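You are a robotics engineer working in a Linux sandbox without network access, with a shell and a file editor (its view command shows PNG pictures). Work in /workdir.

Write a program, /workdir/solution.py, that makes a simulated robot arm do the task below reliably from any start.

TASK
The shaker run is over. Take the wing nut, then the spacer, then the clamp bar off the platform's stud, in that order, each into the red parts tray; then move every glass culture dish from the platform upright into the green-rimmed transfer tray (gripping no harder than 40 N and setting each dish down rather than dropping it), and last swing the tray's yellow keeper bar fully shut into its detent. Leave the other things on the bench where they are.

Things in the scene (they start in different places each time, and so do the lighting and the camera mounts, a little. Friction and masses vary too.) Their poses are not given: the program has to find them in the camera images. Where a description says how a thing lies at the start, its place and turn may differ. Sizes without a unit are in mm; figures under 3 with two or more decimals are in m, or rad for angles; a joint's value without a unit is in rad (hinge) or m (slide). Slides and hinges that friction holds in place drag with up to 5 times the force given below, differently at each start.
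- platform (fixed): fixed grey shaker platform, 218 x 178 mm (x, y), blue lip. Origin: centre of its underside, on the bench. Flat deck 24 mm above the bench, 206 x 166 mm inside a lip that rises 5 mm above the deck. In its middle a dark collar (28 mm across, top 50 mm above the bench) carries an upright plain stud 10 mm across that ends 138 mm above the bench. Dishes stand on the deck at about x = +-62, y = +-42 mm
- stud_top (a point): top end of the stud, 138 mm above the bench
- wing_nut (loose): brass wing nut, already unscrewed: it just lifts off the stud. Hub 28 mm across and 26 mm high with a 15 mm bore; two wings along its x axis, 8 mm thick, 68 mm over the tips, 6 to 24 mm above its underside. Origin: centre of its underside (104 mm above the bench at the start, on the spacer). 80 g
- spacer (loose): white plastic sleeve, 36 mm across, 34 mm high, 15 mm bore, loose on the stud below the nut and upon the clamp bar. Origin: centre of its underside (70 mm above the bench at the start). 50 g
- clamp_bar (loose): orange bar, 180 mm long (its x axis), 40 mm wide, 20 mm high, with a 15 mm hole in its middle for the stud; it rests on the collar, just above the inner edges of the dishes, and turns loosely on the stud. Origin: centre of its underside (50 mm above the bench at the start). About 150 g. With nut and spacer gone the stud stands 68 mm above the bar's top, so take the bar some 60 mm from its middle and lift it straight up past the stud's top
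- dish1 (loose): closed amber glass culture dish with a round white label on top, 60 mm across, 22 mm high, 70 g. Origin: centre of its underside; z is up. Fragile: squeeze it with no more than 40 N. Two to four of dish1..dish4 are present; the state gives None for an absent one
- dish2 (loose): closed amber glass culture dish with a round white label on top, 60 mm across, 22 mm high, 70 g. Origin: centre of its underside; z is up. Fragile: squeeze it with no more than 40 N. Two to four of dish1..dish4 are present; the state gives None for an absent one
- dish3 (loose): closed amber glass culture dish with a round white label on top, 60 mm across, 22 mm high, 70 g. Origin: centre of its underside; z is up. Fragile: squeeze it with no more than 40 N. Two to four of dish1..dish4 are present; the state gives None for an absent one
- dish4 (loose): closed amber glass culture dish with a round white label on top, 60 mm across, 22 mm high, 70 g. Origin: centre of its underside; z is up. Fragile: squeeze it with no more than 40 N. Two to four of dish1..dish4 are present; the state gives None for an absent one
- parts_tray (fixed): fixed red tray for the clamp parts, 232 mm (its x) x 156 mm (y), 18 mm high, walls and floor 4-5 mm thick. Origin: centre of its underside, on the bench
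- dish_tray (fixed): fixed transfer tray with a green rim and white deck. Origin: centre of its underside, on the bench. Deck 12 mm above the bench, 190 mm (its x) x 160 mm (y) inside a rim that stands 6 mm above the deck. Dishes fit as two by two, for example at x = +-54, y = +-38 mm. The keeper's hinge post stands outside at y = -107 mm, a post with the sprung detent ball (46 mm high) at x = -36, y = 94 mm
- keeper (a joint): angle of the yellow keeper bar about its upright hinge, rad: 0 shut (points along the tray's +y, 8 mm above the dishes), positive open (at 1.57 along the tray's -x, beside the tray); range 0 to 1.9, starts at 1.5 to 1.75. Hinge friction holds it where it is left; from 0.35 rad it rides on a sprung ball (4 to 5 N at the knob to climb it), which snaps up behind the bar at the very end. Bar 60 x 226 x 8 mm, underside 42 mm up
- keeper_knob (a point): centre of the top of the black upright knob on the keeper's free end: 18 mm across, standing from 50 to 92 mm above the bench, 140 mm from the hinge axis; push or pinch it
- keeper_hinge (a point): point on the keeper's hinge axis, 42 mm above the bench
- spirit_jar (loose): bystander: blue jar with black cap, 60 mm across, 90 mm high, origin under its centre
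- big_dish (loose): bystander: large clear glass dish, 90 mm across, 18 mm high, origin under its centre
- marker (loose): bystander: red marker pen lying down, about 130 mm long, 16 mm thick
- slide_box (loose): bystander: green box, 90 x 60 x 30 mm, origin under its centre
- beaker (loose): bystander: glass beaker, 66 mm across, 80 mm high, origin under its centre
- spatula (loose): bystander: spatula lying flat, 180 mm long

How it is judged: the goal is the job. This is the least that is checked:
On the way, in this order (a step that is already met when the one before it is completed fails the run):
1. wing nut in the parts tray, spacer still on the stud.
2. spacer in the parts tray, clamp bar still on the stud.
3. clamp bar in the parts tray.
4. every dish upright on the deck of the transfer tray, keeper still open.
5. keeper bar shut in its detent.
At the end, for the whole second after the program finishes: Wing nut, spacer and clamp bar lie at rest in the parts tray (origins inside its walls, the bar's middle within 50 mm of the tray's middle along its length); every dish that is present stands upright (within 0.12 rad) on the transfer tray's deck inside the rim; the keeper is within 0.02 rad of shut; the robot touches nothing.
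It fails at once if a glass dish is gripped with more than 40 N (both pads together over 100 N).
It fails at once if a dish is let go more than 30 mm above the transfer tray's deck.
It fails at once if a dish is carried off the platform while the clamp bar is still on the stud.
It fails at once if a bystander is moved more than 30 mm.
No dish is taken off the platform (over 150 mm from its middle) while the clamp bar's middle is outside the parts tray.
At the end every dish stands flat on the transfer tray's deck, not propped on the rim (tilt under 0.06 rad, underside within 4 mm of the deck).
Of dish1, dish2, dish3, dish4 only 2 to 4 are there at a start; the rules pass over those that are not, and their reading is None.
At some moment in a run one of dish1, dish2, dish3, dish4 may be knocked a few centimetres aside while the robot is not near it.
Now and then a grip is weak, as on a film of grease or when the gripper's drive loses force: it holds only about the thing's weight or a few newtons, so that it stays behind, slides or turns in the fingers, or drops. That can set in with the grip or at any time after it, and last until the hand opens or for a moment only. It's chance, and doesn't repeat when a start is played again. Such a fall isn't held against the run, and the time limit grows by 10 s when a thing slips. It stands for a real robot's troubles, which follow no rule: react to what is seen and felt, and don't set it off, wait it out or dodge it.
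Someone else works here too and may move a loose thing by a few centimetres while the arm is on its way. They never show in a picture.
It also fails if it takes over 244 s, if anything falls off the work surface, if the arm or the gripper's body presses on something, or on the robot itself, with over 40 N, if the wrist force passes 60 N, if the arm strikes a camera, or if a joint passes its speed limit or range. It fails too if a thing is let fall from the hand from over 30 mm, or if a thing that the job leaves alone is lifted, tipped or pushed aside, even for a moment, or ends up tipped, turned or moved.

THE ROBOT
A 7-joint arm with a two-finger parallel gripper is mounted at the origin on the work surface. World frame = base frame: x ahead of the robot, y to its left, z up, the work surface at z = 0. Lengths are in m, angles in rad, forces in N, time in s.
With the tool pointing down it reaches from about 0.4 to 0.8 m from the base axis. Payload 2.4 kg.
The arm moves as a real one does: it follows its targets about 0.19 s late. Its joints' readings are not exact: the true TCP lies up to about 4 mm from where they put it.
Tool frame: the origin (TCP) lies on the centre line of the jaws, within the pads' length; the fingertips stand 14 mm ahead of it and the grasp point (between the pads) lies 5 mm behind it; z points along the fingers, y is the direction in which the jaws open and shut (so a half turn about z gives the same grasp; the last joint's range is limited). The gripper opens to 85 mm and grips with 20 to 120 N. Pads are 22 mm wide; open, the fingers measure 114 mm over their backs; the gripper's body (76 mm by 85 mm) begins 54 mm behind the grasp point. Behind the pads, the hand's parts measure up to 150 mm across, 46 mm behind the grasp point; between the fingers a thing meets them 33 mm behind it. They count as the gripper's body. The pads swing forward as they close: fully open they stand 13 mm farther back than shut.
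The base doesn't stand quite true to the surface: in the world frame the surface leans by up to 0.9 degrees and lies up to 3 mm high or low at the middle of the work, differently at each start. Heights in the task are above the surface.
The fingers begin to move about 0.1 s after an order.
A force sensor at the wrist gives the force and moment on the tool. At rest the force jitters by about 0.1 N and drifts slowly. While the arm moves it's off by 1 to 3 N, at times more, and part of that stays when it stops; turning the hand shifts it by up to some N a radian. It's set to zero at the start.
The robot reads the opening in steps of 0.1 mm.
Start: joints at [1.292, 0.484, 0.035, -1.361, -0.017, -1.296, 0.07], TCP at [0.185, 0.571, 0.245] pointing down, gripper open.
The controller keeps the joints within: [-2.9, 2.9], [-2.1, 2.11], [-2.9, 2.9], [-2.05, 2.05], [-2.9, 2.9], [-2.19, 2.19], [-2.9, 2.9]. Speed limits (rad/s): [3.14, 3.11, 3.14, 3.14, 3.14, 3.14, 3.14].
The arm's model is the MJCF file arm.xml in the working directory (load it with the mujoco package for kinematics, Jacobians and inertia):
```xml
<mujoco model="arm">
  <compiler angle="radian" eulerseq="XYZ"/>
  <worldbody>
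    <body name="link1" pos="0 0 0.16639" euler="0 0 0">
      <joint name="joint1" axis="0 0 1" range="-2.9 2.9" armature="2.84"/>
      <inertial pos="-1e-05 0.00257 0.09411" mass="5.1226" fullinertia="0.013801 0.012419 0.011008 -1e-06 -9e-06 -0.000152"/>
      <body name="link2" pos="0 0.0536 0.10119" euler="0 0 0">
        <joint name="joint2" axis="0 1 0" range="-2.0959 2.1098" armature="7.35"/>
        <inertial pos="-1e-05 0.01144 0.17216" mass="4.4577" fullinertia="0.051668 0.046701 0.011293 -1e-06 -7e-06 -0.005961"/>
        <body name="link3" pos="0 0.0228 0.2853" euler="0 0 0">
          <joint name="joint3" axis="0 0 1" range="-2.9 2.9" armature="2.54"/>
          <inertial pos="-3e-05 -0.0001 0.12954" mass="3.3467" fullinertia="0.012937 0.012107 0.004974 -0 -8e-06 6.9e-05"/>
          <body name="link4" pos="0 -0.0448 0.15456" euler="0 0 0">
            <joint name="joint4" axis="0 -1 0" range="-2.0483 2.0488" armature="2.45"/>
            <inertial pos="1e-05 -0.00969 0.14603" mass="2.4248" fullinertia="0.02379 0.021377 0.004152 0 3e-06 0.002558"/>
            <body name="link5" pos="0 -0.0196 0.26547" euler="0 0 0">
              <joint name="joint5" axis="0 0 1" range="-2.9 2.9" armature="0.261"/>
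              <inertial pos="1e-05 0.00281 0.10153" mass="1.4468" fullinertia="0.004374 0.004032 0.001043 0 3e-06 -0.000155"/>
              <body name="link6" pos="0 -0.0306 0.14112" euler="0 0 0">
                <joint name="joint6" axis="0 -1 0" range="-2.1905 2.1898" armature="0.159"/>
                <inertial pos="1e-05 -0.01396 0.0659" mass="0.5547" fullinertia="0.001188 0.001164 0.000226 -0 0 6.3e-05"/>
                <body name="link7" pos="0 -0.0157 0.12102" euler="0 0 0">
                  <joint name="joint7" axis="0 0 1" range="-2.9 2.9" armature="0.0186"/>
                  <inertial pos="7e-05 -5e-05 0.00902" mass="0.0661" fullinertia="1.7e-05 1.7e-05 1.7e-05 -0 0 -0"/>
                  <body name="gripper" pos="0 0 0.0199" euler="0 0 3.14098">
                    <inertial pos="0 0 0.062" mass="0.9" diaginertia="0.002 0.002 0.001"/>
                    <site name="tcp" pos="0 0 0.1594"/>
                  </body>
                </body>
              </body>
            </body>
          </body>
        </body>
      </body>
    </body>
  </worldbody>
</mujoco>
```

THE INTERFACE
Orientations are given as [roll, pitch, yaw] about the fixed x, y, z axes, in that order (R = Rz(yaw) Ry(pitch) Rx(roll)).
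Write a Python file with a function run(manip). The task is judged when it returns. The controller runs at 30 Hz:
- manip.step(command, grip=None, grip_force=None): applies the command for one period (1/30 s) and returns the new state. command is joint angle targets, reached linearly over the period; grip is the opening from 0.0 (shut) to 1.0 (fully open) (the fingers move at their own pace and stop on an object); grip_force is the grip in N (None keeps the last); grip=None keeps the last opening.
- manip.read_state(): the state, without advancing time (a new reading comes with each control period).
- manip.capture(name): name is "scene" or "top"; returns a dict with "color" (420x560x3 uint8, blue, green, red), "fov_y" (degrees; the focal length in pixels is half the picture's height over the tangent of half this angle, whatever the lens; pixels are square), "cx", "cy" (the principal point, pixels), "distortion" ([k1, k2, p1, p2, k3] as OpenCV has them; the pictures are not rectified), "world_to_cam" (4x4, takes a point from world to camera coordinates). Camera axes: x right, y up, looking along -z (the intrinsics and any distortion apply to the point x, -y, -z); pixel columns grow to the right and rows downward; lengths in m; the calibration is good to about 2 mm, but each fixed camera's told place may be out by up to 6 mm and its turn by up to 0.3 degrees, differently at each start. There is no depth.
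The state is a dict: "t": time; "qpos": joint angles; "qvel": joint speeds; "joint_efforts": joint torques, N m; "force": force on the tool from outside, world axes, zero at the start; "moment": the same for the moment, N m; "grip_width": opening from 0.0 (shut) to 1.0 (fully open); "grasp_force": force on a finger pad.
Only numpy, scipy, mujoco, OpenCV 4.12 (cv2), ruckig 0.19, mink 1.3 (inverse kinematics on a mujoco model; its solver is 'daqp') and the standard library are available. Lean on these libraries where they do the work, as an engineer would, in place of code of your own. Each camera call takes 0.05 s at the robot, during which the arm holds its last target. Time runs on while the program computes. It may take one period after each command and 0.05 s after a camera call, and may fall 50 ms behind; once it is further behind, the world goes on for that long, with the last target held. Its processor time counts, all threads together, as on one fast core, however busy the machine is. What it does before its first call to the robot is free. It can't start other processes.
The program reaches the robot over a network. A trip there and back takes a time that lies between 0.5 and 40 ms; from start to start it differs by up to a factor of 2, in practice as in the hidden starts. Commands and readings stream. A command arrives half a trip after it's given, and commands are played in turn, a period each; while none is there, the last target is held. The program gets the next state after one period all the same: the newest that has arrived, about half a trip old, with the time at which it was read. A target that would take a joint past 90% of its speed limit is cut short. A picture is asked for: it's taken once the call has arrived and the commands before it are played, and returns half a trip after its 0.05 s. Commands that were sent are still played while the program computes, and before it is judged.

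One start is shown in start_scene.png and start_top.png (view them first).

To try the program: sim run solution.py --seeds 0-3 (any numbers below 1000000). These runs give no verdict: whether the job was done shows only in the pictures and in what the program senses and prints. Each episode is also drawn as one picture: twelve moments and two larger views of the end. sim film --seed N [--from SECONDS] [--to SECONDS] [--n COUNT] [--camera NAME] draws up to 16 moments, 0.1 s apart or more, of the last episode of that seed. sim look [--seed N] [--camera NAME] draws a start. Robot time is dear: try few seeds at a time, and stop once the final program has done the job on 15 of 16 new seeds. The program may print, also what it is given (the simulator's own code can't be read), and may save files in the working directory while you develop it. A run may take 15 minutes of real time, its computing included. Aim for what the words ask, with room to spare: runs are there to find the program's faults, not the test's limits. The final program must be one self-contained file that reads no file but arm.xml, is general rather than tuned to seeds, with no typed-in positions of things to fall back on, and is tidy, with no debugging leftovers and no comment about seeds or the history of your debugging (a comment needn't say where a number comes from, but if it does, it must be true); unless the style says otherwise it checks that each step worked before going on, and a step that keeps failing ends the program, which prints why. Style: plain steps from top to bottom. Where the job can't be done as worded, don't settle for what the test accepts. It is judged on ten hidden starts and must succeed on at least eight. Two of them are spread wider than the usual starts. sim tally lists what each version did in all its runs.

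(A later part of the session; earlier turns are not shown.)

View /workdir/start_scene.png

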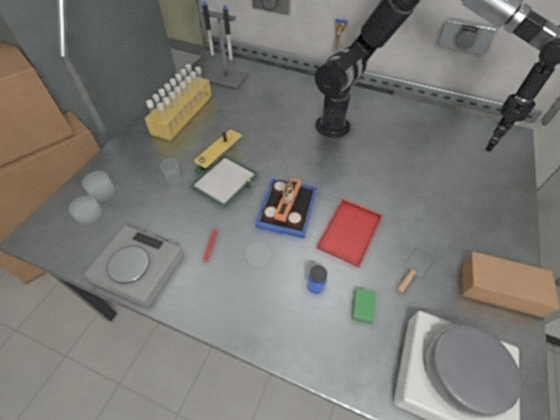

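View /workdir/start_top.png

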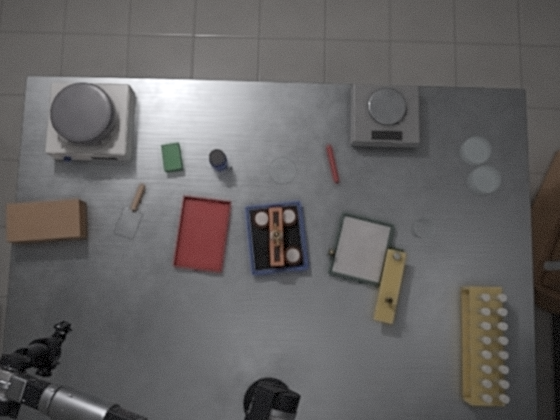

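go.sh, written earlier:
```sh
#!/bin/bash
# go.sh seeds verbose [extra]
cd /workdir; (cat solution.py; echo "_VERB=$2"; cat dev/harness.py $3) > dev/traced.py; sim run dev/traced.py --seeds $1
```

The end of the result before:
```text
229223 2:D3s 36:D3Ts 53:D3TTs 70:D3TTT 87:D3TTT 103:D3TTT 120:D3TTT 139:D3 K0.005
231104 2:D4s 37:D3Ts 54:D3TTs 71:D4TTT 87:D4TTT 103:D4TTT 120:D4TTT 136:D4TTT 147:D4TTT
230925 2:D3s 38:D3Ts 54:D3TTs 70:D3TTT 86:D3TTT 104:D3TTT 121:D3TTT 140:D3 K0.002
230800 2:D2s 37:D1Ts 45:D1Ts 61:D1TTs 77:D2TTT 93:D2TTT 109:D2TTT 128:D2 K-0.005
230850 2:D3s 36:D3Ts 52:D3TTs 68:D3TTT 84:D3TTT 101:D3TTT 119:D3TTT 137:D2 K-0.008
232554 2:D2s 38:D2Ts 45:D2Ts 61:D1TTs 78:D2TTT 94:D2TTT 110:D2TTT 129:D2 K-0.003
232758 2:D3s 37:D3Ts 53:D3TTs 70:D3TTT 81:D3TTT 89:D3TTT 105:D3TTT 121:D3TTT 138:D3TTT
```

```bash
cd /workdir; cat > dev/inject.py <<'E'
# test faults: (kind name, n-th carry of that kind, seconds into the carry, extra opening, duration)
_F={}; _seen={}; _carry=carry
def carry(arm,goal,load,points):
    n=_seen[load.kind.name]=_seen.get(load.kind.name,0)+1
    for name,k,at,extra,dur in _FAULTS:
        if name==load.kind.name and k==n: _F.update(t=_M.t+at,dur=dur,w=(load.kind.width+extra)/FULL_OPENING); print('inject',name,at,extra,dur)
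    return _carry(arm,goal,load,points)
_step=_Rec.step
def _s(s,q,g,f):
    if _F and _F['t']<=s.t<_F['t']+_F['dur']: g=_F['w']
    return _step(s,q,g,f)
_Rec.step=_s
E
mk(){ (echo "_FAULTS=$2"; cat dev/inject.py) > dev/f$1.py; }
mk a "[('wing nut',1,.55,.004,.4),('spacer',1,.9,.004,.4),('clamp bar',1,1.2,.0002,.17),('dish',1,.9,.004,.4)]"
time dev/go.sh 5 1 dev/fa.py
```

```text
seed 5: ran (169.57 s, 3.17 s of it while the program computed)
  peaks (forces smoothed over 0.04 s; joint_speed as a share of its limit): {'wrist_N': 23.44, 'joint_speed': 0.6}; upsets: ['dish4 knocked at 50.8 s']
  printed:
    2.4-2.4 keeper_angle 1.6757
    7.7-10.7 feel_sideways [0.003  0.0005]
    16.9-19.0 feel_sideways [-0.0006  0.0036]
    22.1-23.6 feel_sideways [0.0005 0.0002]
       corr axis0 2.4 pred 0.0
       corr axis1 1.7 pred 0.0
       corr axis2 1.1 pred 0.0
    24.0-24.0 find_part wing nut[0.5232 0.081  1.7453] z0.104 True
    24.0-24.0 plan_grasp [[ 0.5232  0.081   0.123  -1.3963  0.    ], 0.0480, Load(kind=Kind(name='wing nut', length=0.068, width=0.028, height=0.026, grip_height=0.019, force=40, on_stud=0.104), offset=0, drop=0.019)]
    24.0-29.7 take Load(kind=Kind(name='wing nut', length=0.068, width=0.028, height=0.026, grip_height=0.019, force=40, on_stud=0.104), offset=0, drop=0.019)
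    29.7-29.7 plan_release [[0.4198 0.357  0.0235 0.1295 0.    ], 0.0110]
    @29.7 inject wing nut 0.55 0.004 0.4
    29.7-29.7 plan_carry route z=0.169
    @33.5 the wing nut slipped out of the hand
    36.2-36.2 find_part wing nut[ 0.5322  0.1669 -1.0472] z0.024 False
    36.2-36.2 plan_grasp [[ 0.5322  0.1669  0.065  -1.0472  0.    ], 0.0480, Load(kind=Kind(name='wing nut', length=0.068, width=0.028, height=0.026, grip_height=0.019, force=40, on_stud=0.104), offset=0, drop=np.float64(0.019))]
    36.2-43.9 feel_height None
    43.9-43.9 plan_grasp [[ 0.5319  0.1665  0.0548 -1.0472  0.2   ], 0.0480, Load(kind=Kind(name='wing nut', length=0.068, width=0.028, height=0.026, grip_height=0.019, force=40, on_stud=0.104), offset=0, drop=np.float64(0.027))]
    44.8-44.8 any_moved False
    36.2-49.4 take Load(kind=Kind(name='wing nut', length=0.068, width=0.028, height=0.026, grip_height=0.019, force=40, on_stud=0.104), offset=0, drop=np.float64(0.027))
    49.4-49.4 plan_release [[0.4198 0.357  0.0315 0.1295 0.2   ], 0.0110]
    49.4-49.4 plan_carry route z=0.090
       corr axis2 6.1 pred 1.0
    51.5-55.1 set_down 0.0012
    58.5-58.5 find_part wing nut[0.423  0.3549 0.1309] z0.0045 False
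    58.5-58.5 plan_release [[0.4308 0.2959 0.021  0.1295 0.    ], 0.0030]
    58.5-58.5 find_part spacer[0.5232 0.081  0.3943] z0.07 True
    58.5-58.5 plan_grasp [[ 0.5232  0.081   0.104  -0.      0.    ], 0.0560, Load(kind=Kind(name='spacer', length=0.036, width=0.036, height=0.034, grip_height=0.02, force=40, on_stud=0.07), offset=0, drop=0.034)]
    58.5-65.6 take Load(kind=Kind(name='spacer', length=0.036, width=0.036, height=0.034, grip_height=0.02, force=40, on_stud=0.07), offset=0, drop=0.034)
    65.6-65.6 plan_release [[0.5376 0.3815 0.0385 0.1295 0.    ], 0.0185]
    @65.6 inject spacer 0.9 0.004 0.4
    65.6-65.6 plan_carry route z=0.184
    @68.7 the spacer slipped out of the hand
    71.5-71.5 find_part spacer[0.5726 0.3094 0.    ] z0.0045 False
    71.5-71.5 plan_release [[0.4346 0.3287 0.021  0.1295 0.    ], -0.0070]
    71.5-71.5 feel_height None
    71.5-71.5 plan_grasp [[ 0.5726  0.3094  0.0325 -0.      0.    ], 0.0560, Load(kind=Kind(name='spacer', length=0.036, width=0.036, height=0.034, grip_height=0.02, force=40, on_stud=0.07), offset=0, drop=np.float64(0.028))]
    74.1-74.1 any_moved False
    @77.9 the grip on the spacer is weak
    71.5-80.2 take Load(kind=Kind(name='spacer', length=0.036, width=0.036, height=0.034, grip_height=0.02, force=40, on_stud=0.07), offset=0, drop=np.float64(0.028))
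    80.2-80.2 plan_release [[ 0.5376  0.3815  0.0325 -1.4413  0.    ], 0.0182]
    80.2-80.2 plan_carry route z=0.083
       corr axis2 5.0 pred 4.7
    82.7-86.4 set_down 0.0001
    90.3-90.3 find_part spacer[0.5397 0.3812 0.    ] z0.0045 False
    90.3-90.3 plan_release [[0.4308 0.2959 0.021  0.1295 0.    ], 0.0030]
    90.3-90.3 find_part clamp bar[0.5226 0.0814 0.3945] z0.05 True
    90.3-90.3 plan_grasp [[0.47   0.0595 0.0665 0.3945 0.    ], 0.0600, Load(kind=Kind(name='clamp bar', length=0.18, width=0.04, height=0.02, grip_height=0.0165, force=70, on_stud=0.05), offset=0.057, drop=np.float64(0.0165))]
    90.3-98.0 take Load(kind=Kind(name='clamp bar', length=0.18, width=0.04, height=0.02, grip_height=0.0165, force=70, on_stud=0.05), offset=0.057, drop=np.float64(0.0165))
    98.0-98.0 plan_release [[0.4308 0.2959 0.021  0.1295 0.    ], 0.0030]
    @98.0 inject clamp bar 1.2 0.0002 0.17
    98.0-98.0 plan_carry route z=0.166
    @99.9 the clamp bar slipped out of the hand
    102.1-102.1 find_part clamp bar[0.4864 0.307  0.0843] z0.0045 False
    102.1-102.1 feel_height None
    102.1-102.1 plan_grasp [[0.4787 0.0216 0.0405 0.     0.    ], 0.0800, Load(kind=Kind(name='dish', length=0.06, width=0.06, height=0.022, grip_height=0.0165, force=26, on_stud=0), offset=0, drop=np.float64(0.0165))]
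    104.2-104.2 any_moved False
    102.1-108.7 take Load(kind=Kind(name='dish', length=0.06, width=0.06, height=0.022, grip_height=0.0165, force=26, on_stud=0), offset=0, drop=np.float64(0.0165))
    108.7-108.7 plan_release [[ 0.6433 -0.1884  0.0285  1.3628  0.    ], 0.0076]
    @108.7 inject dish 0.9 0.004 0.4
    108.7-108.7 plan_carry route z=0.075
    111.0-111.0 any_moved False
    @111.9 the dish slipped out of the hand
    114.9-114.9 feel_height None
    114.9-114.9 plan_grasp [[ 0.5416 -0.0759  0.0165 -1.0472  0.    ], 0.0800, Load(kind=Kind(name='dish', length=0.06, width=0.06, height=0.022, grip_height=0.0165, force=26, on_stud=0), offset=0, drop=np.float64(0.0165))]
    117.1-117.1 any_moved False
    114.9-121.8 take Load(kind=Kind(name='dish', length=0.06, width=0.06, height=0.022, grip_height=0.0165, force=26, on_stud=0), offset=0, drop=np.float64(0.0165))
    121.8-121.8 plan_release [[ 0.6433 -0.1884  0.0285 -1.7788  0.    ], 0.0076]
    121.8-121.8 plan_carry route z=0.072
    123.7-123.7 any_moved False
       corr axis2 -1.6 pred -2.6
    123.7-127.6 set_down 0.0005
       corr axis0 5.8 pred 2.4
       corr axis1 2.5 pred 1.7
    131.7-131.7 feel_height None
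    131.7-131.7 plan_grasp [[0.5974 0.0925 0.0405 0.     0.    ], 0.0800, Load(kind=Kind(name='dish', length=0.06, width=0.06, height=0.022, grip_height=0.0165, force=26, on_stud=0), offset=0, drop=np.float64(0.0165))]
    133.8-133.8 any_moved False
    131.7-138.3 take Load(kind=Kind(name='dish', length=0.06, width=0.06, height=0.022, grip_height=0.0165, force=26, on_stud=0), offset=0, drop=np.float64(0.0165))
    138.3-138.3 plan_release [[ 0.5514 -0.169   0.0285  1.3628  0.    ], 0.0076]
    138.3-138.3 plan_carry route z=0.075
    140.7-140.7 any_moved False
       corr axis2 -1.3 pred -1.6
    140.7-144.7 set_down 0.0002
       corr axis0 5.3 pred 4.1
       corr axis1 1.8 pred 2.1
    148.4-148.4 find_part clamp bar[0.4864 0.3068 0.0882] z0.0045 False
    148.4-148.4 find_part wing nut[0.423  0.3549 0.1309] z0.0045 False
    148.4-148.4 find_part spacer[0.5397 0.3812 0.    ] z0.0045 False
    148.4-148.4 keeper_angle 1.6775
    148.4-164.7 push_keeper None
    167.8-167.8 keeper_angle -0.0046
    @167.8 done
    log 238091
seed 5 drawn, picture: /workdir/pics/film_33_5.png
1 run

real	4m20.639s
user	0m0.039s
sys	0m0.015s
```

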